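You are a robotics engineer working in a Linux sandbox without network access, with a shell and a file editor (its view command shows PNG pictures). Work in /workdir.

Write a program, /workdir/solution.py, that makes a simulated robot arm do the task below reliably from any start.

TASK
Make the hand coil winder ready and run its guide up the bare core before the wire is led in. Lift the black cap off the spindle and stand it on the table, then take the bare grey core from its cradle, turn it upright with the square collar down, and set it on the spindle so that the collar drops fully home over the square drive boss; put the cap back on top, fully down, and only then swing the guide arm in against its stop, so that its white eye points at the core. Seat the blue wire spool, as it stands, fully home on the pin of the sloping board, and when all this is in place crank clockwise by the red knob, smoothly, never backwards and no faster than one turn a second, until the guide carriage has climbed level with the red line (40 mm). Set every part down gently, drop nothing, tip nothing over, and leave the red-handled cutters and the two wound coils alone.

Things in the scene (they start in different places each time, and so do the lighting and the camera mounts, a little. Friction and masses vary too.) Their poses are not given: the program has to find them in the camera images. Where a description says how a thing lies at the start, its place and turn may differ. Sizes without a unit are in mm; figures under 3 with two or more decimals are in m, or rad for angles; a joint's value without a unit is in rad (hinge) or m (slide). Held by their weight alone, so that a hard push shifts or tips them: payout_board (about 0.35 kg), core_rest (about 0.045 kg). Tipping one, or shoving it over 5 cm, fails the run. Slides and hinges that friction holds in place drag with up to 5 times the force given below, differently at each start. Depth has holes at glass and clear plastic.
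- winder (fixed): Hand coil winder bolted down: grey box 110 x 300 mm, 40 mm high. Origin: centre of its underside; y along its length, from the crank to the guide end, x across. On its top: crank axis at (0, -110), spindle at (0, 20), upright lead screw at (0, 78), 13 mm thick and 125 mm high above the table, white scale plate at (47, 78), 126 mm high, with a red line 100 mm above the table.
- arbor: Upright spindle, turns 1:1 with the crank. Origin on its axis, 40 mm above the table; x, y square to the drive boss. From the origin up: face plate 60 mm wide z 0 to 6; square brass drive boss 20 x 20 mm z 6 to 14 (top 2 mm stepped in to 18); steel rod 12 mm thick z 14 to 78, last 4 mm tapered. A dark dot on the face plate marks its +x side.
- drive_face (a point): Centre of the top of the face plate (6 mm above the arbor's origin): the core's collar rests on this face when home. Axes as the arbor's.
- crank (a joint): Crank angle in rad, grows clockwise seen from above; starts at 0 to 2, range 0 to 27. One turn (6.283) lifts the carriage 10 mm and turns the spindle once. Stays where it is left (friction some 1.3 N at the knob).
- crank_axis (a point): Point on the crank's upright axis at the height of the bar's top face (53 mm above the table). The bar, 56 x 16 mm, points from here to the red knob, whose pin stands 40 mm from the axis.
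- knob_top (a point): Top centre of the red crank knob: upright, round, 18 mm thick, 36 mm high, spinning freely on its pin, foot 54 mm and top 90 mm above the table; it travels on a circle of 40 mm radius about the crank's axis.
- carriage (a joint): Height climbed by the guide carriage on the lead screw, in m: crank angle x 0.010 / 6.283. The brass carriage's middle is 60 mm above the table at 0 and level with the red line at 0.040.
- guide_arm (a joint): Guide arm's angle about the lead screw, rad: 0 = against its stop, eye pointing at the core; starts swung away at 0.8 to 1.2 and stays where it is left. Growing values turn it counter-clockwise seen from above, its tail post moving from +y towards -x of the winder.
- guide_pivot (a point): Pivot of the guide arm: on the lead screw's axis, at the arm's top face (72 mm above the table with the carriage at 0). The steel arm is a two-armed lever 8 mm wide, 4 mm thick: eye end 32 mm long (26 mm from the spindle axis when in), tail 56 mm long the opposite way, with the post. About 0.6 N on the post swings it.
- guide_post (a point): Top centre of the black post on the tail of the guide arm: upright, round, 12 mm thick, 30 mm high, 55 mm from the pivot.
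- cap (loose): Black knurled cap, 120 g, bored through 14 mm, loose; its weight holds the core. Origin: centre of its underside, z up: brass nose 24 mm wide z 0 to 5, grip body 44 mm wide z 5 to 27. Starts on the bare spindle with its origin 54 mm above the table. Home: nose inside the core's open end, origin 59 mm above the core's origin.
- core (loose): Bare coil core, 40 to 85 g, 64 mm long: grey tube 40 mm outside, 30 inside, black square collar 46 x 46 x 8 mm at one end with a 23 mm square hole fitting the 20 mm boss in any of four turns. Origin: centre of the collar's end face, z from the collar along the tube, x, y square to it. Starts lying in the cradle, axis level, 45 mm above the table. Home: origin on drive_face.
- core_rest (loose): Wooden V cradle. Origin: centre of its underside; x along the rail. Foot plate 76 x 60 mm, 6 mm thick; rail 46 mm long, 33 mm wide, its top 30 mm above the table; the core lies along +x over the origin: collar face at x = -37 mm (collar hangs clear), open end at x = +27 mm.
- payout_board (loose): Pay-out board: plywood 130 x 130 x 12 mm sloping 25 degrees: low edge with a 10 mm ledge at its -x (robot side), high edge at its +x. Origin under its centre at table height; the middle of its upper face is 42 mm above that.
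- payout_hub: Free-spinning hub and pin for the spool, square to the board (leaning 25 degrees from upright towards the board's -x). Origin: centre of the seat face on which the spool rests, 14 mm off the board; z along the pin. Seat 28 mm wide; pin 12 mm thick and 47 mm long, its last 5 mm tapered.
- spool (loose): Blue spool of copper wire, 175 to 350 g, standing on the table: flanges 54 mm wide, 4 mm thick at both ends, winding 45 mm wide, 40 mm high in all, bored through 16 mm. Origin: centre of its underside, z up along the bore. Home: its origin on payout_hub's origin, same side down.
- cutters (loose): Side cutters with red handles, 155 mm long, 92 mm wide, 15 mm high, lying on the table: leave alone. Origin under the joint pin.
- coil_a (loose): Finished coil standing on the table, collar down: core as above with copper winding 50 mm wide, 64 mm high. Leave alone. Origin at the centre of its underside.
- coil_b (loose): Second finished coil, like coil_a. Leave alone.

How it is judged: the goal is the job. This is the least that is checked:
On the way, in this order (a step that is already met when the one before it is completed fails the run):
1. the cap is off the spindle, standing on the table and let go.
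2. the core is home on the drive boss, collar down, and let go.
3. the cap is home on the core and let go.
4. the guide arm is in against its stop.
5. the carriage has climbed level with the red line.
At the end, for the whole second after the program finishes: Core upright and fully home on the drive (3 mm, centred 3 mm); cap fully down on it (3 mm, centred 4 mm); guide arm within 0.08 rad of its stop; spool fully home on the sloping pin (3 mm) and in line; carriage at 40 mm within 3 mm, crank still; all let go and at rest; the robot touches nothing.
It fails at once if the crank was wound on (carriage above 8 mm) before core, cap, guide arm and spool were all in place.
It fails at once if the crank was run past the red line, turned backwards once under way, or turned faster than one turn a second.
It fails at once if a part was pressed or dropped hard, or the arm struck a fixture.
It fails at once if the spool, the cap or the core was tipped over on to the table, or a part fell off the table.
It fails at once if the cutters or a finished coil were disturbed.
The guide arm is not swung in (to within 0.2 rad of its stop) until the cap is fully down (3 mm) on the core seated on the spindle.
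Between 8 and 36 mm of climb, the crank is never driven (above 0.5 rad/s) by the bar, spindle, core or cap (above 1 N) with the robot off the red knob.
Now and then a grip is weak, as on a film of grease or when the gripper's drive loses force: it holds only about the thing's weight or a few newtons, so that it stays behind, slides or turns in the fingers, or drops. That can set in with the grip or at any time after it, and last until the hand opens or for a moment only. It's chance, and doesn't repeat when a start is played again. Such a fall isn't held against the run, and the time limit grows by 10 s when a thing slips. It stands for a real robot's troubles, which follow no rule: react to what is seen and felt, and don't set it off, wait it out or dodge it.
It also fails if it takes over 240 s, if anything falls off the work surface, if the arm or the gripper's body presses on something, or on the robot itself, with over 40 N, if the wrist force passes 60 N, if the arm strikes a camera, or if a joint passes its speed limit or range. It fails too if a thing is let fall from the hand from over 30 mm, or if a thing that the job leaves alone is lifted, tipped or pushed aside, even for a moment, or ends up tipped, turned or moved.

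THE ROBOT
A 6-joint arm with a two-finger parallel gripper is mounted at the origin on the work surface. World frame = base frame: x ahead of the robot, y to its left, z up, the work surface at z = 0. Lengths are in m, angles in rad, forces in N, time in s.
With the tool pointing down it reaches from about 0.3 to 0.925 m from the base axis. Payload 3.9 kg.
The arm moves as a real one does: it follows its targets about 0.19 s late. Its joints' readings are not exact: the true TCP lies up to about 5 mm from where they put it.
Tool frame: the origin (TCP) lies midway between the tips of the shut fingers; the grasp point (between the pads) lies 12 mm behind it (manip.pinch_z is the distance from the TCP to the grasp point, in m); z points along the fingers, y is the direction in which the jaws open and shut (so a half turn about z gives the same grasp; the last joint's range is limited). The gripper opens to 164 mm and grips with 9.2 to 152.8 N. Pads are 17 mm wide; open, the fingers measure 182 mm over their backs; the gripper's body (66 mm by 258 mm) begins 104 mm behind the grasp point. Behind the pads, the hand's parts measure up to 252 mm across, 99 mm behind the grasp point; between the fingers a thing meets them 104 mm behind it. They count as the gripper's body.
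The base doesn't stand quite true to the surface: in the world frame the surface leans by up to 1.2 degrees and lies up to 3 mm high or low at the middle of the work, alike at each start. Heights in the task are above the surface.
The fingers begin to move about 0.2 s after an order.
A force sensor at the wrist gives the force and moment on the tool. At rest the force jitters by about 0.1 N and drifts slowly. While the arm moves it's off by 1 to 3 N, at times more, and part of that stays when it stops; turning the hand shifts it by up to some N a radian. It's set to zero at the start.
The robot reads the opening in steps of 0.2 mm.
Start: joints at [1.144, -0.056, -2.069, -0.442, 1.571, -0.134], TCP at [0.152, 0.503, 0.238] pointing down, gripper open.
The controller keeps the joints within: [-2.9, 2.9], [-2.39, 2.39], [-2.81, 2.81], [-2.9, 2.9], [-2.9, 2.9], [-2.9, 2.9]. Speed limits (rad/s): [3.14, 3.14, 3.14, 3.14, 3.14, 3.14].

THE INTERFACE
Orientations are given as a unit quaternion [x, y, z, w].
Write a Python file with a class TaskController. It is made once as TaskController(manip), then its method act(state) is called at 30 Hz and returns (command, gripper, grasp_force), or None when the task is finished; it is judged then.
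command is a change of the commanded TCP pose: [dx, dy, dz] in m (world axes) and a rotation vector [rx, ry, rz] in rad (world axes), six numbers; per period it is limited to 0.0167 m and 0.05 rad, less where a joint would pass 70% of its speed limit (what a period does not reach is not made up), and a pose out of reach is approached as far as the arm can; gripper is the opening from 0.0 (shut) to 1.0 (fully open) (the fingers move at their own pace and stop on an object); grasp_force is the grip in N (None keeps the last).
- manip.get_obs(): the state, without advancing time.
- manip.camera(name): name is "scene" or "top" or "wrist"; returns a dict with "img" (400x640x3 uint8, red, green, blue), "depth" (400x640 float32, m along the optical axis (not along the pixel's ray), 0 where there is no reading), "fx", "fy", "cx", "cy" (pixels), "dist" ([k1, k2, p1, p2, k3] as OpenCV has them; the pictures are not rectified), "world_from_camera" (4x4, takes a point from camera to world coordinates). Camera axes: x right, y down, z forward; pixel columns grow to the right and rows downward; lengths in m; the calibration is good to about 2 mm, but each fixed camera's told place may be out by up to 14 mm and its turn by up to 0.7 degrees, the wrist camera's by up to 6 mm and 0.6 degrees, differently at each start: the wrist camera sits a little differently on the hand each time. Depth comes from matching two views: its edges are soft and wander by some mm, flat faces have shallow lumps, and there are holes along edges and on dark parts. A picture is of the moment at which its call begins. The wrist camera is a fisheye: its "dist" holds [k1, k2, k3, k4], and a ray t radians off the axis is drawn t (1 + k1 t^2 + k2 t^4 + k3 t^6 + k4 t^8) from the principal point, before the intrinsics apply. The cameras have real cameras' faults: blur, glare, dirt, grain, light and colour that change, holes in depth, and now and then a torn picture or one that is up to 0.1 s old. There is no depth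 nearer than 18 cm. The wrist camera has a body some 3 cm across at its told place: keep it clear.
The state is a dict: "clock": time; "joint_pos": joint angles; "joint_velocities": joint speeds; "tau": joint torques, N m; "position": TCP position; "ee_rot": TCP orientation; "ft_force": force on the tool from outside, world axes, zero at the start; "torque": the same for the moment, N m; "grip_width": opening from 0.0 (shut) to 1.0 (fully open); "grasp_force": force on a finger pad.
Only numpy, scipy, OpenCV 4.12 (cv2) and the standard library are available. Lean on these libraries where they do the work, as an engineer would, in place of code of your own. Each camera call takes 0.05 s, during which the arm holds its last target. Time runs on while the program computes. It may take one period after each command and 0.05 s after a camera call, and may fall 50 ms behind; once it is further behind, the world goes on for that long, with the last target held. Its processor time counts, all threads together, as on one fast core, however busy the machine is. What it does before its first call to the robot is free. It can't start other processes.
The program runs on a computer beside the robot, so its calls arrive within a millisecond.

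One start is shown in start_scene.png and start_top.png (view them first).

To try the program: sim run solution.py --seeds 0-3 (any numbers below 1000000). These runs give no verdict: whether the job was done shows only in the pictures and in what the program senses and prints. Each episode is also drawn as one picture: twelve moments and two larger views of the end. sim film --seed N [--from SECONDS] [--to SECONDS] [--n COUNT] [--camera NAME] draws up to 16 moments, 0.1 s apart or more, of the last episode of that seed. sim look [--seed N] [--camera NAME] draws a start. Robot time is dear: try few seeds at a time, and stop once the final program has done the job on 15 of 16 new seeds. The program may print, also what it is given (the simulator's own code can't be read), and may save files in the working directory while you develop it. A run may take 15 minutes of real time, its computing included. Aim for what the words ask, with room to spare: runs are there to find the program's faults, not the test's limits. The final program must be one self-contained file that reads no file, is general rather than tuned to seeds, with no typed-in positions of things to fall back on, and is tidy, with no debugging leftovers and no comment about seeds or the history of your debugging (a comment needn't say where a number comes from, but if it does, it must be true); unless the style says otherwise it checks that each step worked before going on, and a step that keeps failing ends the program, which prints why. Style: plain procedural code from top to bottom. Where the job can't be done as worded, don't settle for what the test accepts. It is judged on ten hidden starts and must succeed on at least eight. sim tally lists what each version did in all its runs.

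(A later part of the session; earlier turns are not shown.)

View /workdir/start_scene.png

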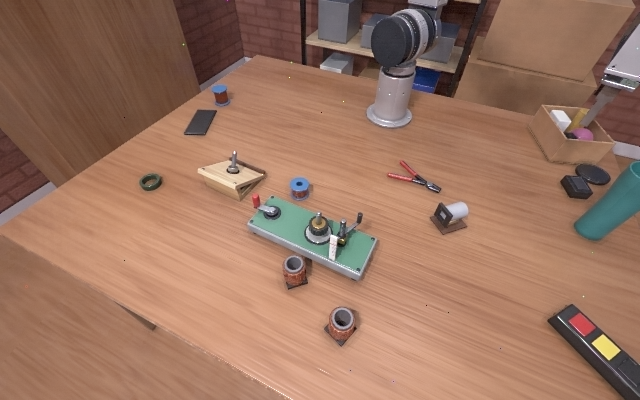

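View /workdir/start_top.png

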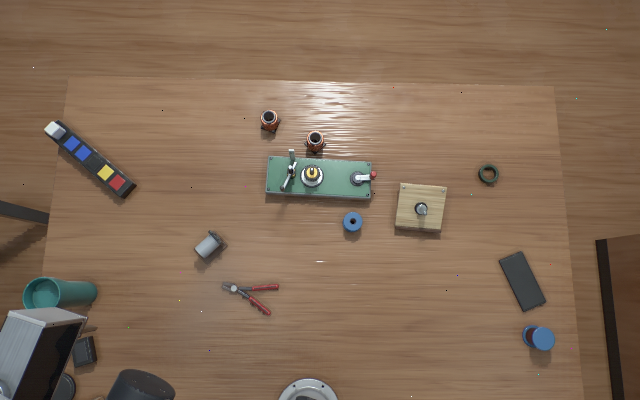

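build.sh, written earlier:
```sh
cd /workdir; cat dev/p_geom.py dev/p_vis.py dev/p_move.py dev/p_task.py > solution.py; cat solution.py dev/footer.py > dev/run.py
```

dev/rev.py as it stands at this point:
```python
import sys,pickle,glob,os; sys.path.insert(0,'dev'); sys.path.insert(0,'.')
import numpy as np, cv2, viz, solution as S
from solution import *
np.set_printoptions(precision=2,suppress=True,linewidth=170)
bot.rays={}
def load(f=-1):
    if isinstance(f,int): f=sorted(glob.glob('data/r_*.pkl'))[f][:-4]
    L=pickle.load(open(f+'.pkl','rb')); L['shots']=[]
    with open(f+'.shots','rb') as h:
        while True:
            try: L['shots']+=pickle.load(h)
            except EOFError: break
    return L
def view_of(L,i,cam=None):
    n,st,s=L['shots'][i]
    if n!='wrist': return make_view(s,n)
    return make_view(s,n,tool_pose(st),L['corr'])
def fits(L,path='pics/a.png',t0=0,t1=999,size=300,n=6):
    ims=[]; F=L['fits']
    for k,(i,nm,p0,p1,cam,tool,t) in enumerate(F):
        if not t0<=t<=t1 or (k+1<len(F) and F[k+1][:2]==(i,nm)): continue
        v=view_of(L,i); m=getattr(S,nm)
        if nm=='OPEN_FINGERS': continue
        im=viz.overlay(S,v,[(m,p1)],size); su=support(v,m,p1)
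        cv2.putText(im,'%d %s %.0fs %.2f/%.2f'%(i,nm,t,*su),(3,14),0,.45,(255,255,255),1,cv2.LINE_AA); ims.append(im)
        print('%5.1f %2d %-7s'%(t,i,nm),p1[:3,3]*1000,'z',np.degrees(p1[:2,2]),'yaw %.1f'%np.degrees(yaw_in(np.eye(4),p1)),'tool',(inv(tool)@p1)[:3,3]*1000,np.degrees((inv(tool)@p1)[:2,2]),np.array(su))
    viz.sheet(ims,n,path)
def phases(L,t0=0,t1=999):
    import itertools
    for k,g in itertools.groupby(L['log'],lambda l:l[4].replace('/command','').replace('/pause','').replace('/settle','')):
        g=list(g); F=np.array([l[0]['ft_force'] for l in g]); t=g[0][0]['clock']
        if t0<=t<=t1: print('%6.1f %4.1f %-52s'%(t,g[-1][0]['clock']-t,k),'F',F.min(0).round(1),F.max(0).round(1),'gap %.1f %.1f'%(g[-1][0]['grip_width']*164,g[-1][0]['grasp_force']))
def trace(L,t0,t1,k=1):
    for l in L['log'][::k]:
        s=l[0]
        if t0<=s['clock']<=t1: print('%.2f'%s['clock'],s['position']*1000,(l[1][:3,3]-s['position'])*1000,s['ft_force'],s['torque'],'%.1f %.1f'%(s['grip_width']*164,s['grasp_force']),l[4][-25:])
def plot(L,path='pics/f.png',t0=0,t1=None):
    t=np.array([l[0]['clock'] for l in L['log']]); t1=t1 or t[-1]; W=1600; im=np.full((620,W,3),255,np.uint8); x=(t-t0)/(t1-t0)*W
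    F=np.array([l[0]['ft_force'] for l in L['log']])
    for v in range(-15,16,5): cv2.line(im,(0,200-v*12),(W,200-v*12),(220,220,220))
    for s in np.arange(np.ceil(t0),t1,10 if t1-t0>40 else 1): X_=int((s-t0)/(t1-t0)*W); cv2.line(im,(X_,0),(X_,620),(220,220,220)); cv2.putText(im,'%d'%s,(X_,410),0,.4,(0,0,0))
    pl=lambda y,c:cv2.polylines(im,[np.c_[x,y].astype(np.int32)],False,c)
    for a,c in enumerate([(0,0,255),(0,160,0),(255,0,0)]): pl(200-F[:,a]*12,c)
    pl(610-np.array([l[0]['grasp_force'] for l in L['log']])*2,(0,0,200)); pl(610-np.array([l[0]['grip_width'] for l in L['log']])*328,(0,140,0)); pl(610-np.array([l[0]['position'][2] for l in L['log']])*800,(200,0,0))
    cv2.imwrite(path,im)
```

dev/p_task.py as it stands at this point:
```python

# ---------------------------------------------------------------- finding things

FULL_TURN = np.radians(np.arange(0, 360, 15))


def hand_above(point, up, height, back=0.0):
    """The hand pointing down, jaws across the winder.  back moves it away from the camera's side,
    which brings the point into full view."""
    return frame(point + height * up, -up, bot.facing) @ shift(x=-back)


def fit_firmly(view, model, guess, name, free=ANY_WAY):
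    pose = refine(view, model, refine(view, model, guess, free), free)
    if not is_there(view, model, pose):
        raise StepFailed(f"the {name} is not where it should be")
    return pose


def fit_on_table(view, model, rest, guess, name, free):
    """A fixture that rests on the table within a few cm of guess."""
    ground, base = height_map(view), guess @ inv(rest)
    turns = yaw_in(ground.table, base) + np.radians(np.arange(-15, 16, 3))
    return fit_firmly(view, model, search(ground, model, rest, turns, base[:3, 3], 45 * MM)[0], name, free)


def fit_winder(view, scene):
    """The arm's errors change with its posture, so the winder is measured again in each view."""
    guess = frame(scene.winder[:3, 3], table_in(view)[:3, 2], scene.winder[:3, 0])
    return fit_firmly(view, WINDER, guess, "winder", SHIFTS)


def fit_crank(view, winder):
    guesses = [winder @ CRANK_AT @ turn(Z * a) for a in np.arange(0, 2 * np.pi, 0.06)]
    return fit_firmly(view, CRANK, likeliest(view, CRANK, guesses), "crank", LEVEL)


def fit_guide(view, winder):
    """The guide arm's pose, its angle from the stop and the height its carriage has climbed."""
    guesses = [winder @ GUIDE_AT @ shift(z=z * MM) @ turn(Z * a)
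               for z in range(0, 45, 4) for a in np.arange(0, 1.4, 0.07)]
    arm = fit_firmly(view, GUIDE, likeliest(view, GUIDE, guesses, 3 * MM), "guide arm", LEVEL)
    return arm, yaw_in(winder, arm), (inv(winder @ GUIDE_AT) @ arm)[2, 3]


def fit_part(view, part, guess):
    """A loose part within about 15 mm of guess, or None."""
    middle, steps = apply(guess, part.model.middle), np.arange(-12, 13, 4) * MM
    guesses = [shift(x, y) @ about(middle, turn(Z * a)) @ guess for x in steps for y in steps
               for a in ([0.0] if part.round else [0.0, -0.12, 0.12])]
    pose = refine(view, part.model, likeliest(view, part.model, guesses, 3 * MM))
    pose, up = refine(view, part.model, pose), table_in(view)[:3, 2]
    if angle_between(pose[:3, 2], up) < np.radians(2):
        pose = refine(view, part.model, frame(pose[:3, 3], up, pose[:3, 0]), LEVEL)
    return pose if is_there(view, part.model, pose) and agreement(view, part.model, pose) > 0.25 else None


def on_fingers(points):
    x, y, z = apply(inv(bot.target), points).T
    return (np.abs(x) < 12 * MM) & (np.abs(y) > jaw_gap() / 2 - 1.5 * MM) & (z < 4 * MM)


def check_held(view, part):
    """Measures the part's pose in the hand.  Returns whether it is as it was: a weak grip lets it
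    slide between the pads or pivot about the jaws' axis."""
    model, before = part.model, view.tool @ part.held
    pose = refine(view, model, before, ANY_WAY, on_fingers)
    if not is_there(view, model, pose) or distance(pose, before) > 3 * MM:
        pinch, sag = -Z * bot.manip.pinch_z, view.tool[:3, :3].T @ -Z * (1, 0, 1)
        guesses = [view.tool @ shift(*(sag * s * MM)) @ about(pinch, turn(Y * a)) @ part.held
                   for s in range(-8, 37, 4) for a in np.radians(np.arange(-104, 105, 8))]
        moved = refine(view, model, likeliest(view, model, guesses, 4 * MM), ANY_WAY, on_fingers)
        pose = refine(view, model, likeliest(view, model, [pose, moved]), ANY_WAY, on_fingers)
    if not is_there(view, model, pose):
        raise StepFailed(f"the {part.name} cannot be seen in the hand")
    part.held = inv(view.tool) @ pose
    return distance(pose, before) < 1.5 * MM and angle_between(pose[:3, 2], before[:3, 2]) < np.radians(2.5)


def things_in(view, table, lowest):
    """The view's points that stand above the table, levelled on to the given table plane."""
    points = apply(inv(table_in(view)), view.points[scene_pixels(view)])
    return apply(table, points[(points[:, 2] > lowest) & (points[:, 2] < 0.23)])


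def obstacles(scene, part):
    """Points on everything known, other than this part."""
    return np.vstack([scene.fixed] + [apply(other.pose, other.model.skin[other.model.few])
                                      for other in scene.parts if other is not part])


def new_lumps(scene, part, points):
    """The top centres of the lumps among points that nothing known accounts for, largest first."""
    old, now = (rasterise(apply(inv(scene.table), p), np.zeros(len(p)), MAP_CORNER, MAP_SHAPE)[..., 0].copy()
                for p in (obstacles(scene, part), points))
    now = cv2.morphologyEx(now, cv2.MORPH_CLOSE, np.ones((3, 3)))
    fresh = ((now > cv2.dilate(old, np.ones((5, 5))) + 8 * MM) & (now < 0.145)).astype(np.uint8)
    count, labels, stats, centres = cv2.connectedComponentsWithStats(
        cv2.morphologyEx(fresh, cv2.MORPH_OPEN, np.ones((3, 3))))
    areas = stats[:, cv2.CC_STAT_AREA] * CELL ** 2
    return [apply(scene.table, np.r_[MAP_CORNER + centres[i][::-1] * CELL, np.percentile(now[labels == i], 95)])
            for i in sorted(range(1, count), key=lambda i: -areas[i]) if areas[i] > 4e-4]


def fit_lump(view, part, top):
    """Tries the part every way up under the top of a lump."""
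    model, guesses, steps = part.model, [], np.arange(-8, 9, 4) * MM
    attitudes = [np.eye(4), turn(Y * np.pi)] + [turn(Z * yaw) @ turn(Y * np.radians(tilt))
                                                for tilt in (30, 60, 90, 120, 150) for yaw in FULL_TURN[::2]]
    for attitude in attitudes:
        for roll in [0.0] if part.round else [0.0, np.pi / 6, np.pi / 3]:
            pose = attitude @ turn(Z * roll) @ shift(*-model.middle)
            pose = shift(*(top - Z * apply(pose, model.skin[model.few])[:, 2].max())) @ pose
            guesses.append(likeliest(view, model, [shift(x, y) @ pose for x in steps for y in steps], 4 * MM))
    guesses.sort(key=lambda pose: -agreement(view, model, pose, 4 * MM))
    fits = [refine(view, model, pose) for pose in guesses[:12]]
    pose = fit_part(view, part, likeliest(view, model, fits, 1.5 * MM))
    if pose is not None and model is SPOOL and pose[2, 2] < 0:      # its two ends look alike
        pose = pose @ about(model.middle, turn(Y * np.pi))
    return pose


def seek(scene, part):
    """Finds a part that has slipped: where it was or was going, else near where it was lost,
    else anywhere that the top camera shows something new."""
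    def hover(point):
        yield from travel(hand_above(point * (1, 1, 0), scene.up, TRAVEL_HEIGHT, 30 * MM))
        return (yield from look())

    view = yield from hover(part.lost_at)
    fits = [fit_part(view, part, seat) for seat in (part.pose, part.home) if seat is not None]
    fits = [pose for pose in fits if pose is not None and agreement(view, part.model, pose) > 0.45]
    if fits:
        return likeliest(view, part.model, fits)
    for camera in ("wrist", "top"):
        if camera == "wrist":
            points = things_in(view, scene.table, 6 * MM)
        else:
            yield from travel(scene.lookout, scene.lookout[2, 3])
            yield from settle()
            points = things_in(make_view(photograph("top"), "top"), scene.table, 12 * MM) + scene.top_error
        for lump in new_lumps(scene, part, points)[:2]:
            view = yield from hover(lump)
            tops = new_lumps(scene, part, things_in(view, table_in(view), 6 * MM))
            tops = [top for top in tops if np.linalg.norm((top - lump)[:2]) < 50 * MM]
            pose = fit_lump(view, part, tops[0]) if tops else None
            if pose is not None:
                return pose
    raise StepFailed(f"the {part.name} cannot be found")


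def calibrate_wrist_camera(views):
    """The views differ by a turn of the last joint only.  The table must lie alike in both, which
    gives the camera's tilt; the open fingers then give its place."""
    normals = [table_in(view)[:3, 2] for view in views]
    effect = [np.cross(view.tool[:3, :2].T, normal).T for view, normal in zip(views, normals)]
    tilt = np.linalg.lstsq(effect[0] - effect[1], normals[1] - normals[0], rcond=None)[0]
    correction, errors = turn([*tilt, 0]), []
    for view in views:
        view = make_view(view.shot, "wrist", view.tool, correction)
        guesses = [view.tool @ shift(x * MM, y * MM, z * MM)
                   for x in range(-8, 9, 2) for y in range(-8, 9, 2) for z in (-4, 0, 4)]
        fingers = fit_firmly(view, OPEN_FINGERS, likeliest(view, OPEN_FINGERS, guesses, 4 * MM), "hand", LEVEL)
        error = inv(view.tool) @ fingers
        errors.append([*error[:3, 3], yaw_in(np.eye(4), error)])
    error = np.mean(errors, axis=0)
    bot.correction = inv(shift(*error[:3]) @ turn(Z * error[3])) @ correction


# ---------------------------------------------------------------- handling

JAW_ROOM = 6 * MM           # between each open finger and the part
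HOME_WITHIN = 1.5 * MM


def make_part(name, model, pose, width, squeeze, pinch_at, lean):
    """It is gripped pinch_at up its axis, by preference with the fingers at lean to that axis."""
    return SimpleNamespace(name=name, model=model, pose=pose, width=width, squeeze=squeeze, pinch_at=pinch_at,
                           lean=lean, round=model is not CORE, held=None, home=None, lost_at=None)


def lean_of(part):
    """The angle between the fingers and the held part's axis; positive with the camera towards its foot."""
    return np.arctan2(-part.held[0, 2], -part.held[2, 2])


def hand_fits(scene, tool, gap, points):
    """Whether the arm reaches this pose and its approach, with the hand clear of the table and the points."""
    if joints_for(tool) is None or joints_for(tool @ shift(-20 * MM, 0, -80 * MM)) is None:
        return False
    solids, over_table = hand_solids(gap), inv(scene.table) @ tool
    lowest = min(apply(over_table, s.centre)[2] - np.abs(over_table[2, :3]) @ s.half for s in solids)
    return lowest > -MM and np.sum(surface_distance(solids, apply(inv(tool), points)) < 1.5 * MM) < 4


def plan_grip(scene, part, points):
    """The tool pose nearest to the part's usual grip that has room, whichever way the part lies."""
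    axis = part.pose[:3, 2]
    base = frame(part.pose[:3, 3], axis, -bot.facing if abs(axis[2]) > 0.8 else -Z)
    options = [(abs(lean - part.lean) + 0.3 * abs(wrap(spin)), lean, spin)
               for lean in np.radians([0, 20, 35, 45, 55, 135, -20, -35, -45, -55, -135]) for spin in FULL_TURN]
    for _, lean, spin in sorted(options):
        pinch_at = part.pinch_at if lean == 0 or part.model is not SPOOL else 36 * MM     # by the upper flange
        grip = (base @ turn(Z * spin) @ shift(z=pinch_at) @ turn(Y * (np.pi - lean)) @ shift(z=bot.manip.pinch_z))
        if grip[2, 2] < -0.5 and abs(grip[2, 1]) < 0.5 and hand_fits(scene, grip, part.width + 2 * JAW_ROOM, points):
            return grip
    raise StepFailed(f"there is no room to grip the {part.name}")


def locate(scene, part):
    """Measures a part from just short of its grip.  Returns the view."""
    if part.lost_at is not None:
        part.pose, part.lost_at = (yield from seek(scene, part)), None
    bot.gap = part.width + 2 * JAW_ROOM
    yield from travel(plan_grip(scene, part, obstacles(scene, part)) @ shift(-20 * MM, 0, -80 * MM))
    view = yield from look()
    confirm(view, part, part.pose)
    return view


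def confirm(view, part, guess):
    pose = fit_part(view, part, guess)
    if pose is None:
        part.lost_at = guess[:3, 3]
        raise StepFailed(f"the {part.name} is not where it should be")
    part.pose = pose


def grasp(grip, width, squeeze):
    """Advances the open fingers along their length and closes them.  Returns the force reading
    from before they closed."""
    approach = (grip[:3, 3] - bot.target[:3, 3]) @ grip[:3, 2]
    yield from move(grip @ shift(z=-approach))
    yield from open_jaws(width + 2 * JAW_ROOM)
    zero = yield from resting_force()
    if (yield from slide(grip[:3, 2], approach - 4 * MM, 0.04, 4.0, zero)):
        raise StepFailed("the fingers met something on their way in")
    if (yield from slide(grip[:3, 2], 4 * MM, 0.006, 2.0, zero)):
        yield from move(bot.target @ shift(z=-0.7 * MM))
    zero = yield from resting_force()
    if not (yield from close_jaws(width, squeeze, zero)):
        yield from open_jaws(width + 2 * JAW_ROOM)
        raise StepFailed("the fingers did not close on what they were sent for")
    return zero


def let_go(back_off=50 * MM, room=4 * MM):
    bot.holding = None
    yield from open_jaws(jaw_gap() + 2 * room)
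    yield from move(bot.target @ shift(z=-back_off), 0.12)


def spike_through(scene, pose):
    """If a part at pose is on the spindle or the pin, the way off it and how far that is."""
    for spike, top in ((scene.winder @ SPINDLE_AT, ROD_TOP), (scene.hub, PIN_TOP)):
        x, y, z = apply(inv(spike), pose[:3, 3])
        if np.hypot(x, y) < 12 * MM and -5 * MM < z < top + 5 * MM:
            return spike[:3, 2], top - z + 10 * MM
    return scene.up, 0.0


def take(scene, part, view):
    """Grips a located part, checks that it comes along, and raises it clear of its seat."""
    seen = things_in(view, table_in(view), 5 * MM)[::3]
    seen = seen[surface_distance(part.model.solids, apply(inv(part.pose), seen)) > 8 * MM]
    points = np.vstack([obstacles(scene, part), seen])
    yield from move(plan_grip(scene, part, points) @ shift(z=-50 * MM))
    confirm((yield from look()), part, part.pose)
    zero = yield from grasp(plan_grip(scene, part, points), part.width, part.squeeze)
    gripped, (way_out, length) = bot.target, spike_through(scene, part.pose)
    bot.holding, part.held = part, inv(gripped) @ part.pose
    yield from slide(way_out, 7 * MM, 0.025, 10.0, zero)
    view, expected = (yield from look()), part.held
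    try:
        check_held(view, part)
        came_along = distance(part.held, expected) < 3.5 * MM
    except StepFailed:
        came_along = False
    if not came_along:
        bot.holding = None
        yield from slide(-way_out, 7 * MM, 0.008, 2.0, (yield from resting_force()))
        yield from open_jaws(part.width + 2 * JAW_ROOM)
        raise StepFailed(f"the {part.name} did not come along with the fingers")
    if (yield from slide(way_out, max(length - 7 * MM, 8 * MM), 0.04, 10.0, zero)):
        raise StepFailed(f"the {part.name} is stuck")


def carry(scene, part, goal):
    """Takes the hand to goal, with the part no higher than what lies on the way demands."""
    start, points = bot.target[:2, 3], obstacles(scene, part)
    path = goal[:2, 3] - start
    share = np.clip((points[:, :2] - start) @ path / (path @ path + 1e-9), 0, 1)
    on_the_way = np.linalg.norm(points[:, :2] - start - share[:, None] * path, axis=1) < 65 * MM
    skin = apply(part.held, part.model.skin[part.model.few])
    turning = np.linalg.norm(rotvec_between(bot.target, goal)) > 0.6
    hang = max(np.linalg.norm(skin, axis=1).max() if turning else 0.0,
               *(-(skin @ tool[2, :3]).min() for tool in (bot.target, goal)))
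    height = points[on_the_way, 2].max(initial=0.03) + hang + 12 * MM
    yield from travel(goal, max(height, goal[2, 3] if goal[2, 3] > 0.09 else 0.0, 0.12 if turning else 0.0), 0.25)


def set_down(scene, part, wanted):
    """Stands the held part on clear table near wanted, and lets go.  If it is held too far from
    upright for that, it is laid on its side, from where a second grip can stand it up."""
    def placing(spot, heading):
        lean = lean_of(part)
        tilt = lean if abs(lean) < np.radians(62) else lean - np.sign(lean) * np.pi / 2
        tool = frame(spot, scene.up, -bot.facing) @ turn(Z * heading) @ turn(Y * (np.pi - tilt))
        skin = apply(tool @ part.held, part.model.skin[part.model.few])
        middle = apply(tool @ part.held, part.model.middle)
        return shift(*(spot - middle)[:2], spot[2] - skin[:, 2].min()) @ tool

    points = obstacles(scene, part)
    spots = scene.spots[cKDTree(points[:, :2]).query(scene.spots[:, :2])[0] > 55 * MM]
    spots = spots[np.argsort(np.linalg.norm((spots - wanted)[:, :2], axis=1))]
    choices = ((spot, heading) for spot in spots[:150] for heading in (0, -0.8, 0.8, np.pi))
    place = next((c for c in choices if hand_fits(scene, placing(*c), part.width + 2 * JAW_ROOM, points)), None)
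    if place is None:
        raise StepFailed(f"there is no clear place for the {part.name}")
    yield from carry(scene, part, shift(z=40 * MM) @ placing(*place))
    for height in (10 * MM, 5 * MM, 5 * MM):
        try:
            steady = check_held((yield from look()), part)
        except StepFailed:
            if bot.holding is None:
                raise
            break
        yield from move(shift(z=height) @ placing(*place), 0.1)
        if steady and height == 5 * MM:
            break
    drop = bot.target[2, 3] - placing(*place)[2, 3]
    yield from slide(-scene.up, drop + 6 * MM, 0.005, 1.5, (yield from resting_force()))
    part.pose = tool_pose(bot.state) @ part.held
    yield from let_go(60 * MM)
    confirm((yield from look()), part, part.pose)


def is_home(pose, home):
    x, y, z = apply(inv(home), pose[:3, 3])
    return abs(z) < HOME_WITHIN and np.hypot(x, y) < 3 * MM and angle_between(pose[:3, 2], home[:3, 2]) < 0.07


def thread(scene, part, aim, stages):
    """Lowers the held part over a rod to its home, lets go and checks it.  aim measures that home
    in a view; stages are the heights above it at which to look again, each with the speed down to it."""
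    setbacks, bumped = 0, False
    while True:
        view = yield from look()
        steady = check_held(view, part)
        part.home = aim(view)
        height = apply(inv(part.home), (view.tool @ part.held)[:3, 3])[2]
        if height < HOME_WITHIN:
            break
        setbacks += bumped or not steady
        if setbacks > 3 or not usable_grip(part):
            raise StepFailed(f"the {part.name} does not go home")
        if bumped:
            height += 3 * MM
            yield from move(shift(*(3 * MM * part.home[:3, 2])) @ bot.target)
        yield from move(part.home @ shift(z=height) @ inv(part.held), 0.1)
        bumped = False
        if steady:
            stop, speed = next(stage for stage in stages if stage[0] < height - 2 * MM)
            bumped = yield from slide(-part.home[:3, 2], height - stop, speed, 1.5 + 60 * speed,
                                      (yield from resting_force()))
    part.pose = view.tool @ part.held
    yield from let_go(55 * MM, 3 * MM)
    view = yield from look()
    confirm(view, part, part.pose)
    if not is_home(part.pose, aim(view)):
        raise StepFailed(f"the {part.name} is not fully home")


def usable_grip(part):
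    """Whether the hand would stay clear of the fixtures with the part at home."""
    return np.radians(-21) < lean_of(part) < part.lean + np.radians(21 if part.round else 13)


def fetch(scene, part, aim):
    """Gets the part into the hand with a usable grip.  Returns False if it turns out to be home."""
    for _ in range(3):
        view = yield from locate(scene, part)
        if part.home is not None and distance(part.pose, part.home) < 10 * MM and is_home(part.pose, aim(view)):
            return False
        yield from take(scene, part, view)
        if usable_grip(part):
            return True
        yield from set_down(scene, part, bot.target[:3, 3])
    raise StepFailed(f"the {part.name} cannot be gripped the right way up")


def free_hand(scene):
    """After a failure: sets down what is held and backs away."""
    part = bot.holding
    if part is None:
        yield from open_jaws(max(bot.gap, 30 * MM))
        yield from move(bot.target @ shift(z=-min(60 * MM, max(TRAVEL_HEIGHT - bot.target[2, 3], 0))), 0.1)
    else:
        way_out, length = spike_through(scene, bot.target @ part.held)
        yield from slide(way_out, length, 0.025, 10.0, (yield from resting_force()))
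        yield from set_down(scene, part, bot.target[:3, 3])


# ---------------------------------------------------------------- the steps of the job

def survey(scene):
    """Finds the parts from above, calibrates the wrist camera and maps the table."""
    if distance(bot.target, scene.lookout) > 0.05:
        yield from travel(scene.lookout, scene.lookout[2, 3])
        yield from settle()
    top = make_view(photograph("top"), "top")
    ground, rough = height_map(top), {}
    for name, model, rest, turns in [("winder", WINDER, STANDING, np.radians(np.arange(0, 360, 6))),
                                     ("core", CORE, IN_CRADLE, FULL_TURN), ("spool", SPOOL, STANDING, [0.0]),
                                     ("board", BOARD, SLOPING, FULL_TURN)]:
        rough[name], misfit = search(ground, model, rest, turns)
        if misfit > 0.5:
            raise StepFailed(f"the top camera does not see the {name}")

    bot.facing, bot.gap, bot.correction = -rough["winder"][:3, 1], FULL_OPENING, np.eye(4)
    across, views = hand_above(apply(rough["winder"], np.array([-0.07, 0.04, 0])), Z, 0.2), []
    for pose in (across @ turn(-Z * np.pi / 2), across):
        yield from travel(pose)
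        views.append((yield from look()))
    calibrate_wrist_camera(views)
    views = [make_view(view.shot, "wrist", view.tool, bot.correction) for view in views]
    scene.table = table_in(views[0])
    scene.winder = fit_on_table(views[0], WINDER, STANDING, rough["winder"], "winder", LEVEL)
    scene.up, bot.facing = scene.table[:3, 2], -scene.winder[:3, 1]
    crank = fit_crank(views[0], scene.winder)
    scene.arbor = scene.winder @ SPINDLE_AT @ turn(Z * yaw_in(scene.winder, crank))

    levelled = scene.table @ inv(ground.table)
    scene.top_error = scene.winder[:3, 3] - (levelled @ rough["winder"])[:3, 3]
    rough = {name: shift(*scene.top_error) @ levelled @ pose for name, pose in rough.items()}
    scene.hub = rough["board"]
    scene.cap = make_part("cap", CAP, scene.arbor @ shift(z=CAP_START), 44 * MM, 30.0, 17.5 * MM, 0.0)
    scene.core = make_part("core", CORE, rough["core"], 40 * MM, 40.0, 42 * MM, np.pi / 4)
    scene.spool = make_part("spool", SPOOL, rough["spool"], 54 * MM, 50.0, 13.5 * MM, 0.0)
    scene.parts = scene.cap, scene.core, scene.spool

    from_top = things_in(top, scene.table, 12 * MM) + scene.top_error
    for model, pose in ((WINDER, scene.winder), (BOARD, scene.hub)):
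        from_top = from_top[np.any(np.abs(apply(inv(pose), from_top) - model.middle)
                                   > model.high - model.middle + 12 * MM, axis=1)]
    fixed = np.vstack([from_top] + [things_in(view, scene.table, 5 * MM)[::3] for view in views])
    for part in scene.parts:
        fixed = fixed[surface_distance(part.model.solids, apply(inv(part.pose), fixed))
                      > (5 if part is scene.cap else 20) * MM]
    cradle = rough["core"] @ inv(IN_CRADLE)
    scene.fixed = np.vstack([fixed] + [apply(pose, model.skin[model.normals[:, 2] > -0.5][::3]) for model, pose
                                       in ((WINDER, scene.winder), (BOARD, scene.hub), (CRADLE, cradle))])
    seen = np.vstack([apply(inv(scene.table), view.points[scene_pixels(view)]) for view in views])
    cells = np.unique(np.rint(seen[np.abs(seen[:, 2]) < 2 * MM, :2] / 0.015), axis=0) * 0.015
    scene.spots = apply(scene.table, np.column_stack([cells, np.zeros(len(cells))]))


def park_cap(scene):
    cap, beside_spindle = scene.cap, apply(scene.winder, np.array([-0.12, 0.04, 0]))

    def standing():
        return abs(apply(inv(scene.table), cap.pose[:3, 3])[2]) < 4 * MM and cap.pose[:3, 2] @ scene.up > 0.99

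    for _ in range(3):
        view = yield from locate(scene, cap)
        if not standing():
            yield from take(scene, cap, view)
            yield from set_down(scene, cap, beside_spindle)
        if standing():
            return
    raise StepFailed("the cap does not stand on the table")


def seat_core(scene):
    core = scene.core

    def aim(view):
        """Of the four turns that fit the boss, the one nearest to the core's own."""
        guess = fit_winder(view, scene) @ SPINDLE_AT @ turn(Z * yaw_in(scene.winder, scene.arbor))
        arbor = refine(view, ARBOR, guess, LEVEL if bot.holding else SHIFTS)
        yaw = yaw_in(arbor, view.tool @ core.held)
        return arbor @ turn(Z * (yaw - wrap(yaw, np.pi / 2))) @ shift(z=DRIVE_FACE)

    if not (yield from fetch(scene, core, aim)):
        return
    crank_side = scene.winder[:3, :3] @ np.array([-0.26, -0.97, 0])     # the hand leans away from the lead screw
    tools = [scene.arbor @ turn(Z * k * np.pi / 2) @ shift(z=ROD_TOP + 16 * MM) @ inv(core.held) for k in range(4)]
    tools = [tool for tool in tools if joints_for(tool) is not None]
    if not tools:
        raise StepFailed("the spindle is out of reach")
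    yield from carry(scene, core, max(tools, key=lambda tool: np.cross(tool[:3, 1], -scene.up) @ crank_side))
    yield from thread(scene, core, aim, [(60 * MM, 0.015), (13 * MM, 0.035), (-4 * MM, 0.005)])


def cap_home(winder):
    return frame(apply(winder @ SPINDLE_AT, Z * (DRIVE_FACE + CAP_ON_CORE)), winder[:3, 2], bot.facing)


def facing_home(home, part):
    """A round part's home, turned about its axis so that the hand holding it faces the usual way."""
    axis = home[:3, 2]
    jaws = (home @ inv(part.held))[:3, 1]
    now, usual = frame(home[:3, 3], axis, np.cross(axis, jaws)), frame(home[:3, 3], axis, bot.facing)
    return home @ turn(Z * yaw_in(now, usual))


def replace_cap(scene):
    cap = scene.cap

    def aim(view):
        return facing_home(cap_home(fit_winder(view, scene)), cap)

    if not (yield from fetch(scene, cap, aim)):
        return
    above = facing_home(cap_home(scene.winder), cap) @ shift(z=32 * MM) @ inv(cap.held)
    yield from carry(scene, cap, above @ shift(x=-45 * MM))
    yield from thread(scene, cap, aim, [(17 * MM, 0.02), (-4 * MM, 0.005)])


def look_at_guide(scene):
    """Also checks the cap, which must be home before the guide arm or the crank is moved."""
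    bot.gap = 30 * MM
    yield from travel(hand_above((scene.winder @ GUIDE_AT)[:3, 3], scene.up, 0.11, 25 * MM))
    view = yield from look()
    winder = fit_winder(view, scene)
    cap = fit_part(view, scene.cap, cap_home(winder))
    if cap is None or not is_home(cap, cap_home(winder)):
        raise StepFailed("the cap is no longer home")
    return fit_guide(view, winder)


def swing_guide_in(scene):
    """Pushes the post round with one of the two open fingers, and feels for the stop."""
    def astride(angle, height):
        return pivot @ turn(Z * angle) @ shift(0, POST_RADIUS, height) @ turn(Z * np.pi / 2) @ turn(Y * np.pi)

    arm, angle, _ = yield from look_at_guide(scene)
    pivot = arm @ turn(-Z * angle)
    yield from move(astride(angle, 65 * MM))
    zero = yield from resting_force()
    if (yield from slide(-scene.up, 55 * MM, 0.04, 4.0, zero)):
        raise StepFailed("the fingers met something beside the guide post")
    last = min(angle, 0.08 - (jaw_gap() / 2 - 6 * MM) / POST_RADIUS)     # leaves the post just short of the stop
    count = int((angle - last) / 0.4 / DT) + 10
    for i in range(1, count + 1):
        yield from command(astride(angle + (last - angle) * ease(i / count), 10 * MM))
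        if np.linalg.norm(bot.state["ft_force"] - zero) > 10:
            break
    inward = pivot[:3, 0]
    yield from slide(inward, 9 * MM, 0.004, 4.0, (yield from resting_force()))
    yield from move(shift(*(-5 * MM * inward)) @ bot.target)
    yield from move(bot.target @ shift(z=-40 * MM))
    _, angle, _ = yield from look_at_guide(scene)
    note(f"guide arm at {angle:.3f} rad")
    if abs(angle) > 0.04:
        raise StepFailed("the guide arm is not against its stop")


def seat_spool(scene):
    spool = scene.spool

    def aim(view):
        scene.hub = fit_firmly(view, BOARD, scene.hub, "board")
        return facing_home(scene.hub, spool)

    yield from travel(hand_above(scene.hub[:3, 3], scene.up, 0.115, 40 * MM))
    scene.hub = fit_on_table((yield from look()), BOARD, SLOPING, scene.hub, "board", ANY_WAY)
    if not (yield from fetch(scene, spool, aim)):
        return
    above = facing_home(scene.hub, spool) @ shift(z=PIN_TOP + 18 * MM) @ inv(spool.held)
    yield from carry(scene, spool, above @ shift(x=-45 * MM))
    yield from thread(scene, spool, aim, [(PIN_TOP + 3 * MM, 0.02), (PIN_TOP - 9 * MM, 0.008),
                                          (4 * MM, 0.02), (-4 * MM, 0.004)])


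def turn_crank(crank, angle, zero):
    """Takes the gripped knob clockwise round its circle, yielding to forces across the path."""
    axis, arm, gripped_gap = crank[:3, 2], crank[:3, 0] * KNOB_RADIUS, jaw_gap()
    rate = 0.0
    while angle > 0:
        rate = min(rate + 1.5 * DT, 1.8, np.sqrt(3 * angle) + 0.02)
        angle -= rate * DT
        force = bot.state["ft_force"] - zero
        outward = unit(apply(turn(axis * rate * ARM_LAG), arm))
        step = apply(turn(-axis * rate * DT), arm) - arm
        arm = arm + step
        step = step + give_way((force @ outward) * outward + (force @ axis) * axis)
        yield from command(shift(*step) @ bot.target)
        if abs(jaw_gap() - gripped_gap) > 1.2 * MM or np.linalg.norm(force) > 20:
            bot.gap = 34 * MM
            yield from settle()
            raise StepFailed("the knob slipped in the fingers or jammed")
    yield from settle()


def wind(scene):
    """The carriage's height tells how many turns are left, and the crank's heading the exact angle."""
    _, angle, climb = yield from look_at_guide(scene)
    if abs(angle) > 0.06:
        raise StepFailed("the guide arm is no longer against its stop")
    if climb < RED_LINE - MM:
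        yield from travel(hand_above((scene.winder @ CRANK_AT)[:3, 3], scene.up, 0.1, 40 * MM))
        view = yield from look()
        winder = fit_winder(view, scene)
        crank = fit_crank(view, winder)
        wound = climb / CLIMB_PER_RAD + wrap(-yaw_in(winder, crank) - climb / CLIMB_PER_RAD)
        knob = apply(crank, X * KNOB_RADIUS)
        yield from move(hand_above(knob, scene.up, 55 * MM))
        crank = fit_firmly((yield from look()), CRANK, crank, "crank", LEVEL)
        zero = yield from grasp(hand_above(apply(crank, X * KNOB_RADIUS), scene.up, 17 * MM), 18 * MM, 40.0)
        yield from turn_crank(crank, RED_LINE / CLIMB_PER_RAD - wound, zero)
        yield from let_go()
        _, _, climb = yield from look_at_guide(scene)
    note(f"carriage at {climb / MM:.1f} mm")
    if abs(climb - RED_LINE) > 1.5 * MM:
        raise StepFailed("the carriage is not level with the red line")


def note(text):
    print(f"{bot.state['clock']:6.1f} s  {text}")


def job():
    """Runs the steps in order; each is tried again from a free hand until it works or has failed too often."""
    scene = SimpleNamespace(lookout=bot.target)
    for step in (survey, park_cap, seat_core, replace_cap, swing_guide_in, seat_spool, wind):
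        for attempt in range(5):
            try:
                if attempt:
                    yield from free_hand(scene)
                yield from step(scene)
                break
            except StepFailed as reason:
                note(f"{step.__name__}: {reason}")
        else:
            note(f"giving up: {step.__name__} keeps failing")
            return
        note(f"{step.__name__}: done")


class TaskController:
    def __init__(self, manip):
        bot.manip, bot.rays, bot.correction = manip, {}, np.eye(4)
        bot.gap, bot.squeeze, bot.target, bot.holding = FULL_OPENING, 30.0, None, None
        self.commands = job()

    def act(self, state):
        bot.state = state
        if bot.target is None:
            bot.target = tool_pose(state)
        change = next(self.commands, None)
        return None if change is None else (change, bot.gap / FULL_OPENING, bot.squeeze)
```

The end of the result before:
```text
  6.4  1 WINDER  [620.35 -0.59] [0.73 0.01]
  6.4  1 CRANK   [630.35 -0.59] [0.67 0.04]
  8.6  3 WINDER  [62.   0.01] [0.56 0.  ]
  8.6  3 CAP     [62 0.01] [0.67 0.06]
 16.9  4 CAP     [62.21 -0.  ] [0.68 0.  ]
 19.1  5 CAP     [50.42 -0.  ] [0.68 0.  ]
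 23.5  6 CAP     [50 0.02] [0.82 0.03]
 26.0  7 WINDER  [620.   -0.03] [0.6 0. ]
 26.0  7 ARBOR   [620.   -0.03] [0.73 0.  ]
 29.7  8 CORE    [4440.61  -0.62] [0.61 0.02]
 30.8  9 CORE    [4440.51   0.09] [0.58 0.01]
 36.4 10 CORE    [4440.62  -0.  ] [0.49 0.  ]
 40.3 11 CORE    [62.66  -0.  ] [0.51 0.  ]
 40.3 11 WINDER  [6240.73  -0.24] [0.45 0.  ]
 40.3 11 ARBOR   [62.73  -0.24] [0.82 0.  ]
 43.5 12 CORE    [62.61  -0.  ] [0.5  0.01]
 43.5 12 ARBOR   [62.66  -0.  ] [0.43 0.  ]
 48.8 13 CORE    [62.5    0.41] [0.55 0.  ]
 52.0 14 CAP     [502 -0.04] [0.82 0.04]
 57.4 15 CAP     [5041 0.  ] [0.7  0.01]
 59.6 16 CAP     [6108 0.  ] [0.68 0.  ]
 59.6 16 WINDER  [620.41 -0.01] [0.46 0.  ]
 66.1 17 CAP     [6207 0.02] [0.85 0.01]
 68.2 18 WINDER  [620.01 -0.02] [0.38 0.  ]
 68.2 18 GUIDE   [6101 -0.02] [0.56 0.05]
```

```bash
cd /workdir; python3 - <<'EOF'
# offline replay of the survey and grip planning on recorded pictures
exec(open('dev/rev.py').read()); import time
from types import SimpleNamespace as NS
L=load(); sh=iter(L['shots'])
cur={}
def photo(n): cur['s']=next(sh); return cur['s'][2]
S.photograph=photo
bot.manip=NS(get_obs=lambda:cur['s'][1],pinch_z=.0115); bot.state=L['log'][0][0]; bot.target=tool_pose(bot.state); bot.holding=None
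sc=NS(lookout=bot.target); t=time.time()
for _ in S.survey(sc): pass
print(time.time()-t,len(sc.fixed),len(sc.spots),sc.top_error)
for p in sc.parts:
    t=time.time(); g=plan_grip(sc,p,obstacles(sc,p)); print(p.name,g[:3,3],g[:3,2],g[:3,0],joints_for(g),time.time()-t)
im=np.zeros((700,1300,3),np.uint8)
for p in sc.spots: cv2.circle(im,(int(650-p[1]*1000),int(850-p[0]*1000)),1,(90,90,90),-1)
for p in sc.fixed[np.argsort(sc.fixed[:,2])]: cv2.circle(im,(int(650-p[1]*1000),int(850-p[0]*1000)),1,(255,int(min(255,p[2]*2000)),0),-1)
cv2.imwrite('pics/a.png',im)
v=view_of(L,18); t=time.time(); print(fit_guide(v,fit_winder(v,sc))[1:],time.time()-t)
# lump fits on real pictures
for i,part in ((7,sc.cap),(8,sc.core),(1,sc.spool)):
    v=view_of(L,i); t=time.time(); l=new_lumps(sc,part,things_in(v,table_in(v),.006)); print(l); p=fit_lump(v,part,l[0]); print(p if p is None else (p[:3,3],p[:3,2]),time.time()-t)
EOF
```

View /workdir/pics/a.png

```text
7.4148924350738525 42580 1714 [ 0.01 -0.02  0.  ]
cap [0.62 0.08 0.06] [ 0.01 -0.01 -1.  ] [ 0.13 -0.99  0.01] [ 0.02  0.46 -2.04 -0.94  1.56  1.46] 0.02997422218322754
core [0.43 0.35 0.04] [ 0.36 -0.62 -0.7 ] [ 0.35 -0.61  0.71] [ 0.91  0.56 -2.02 -0.64  0.85  2.1 ] 0.02721428871154785
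spool [ 0.5  -0.09  0.  ] [ 0.01 -0.01 -1.  ] [ 0.13 -0.99  0.01] [-0.3   0.46 -2.42 -1.32  1.57  1.14] 0.03285408020019531
(np.float64(1.0116877238806365), np.float64(0.0002813021703918228)) 0.6760694980621338
[array([0.5 , 0.09, 0.03])]
(array([0.5 , 0.09, 0.  ]), array([-0.01,  0.01,  1.  ])) 3.2541191577911377
[array([0.43, 0.35, 0.07]), array([0.5 , 0.09, 0.03])]
(array([0.45, 0.32, 0.04]), array([-0.49,  0.87,  0.  ])) 7.2197911739349365
[array([ 0.51, -0.08,  0.04])]
(array([ 0.5 , -0.08,  0.  ]), array([-0.01,  0.01,  1.  ])) 4.488332033157349
```

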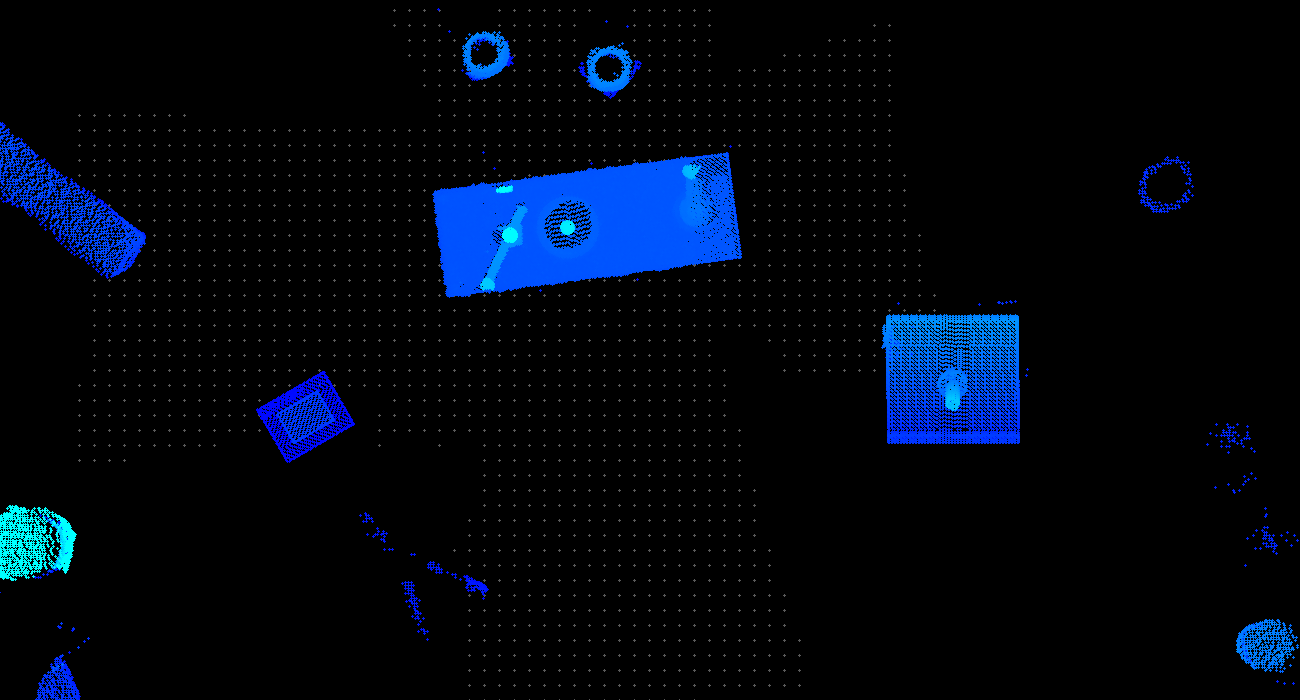

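```bash
cd /workdir; sed -i 's/apply(inv(scene.table), view.points\[scene_pixels(view)\]) for view in views/apply(inv(scene.table), view.points[scene_pixels(view)][::11]) for view in views/' dev/p_task.py; sh dev/build.sh; time sim run dev/run.py --seeds 2-3
```

```text
seed 2: stopped at 137.46 s: the program stopped with an error, or used up its computing time (137.46 s, 7.64 s of it while the program computed)
  peaks (forces smoothed over 0.04 s; joint_speed as a share of its limit): {'wrist_N': 7.32, 'joint_speed': 0.35}
  printed:
    Traceback (most recent call last):
      File "/workdir/dev/run.py", line 1301, in act
        with open(self.f+'.shots','ab') as f: _pk.dump(new,f)
                                              ~~~~~~~~^^^^^^^
    OSError: [Errno 27] File too large
       6.9 s  survey: done
      17.5 s  park_cap: the cap slipped out of the fingers
      38.1 s  park_cap: done
      48.2 s  seat_core: the core is not where it should be
      93.3 s  seat_core: the core does not go home
     137.0 s  seat_core: the core is not fully home
     137.4 s  seat_core: the pose at [ 0.536 -0.019  0.155] is out of reach
     137.5 s  seat_core: the pose at [ 0.536 -0.019  0.155] is out of reach
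     137.5 s  giving up: seat_core keeps failing
seed 3: stopped at 131.32 s: the program stopped with an error, or used up its computing time (131.32 s, 5.51 s of it while the program computed)
  peaks (forces smoothed over 0.04 s; joint_speed as a share of its limit): {'wrist_N': 11.41, 'joint_speed': 0.34}
  printed:
    Traceback (most recent call last):
      File "/workdir/dev/run.py", line 1301, in act
        with open(self.f+'.shots','ab') as f: _pk.dump(new,f)
                                              ~~~~~~~~^^^^^^^
    OSError: [Errno 27] File too large
       7.3 s  survey: done
      26.3 s  park_cap: done
      56.2 s  seat_core: done
      78.9 s  replace_cap: done
      92.2 s  guide arm at -0.004 rad
      92.2 s  swing_guide_in: done
     122.5 s  seat_spool: done
     129.0 s  wind: the crank is not where it should be
seed 2 drawn, picture: /workdir/pics/film_4_2.png
seed 3 drawn, picture: /workdir/pics/film_4_3.png
2 run

real	11m47.216s
user	0m0.088s
sys	0m0.019s
```

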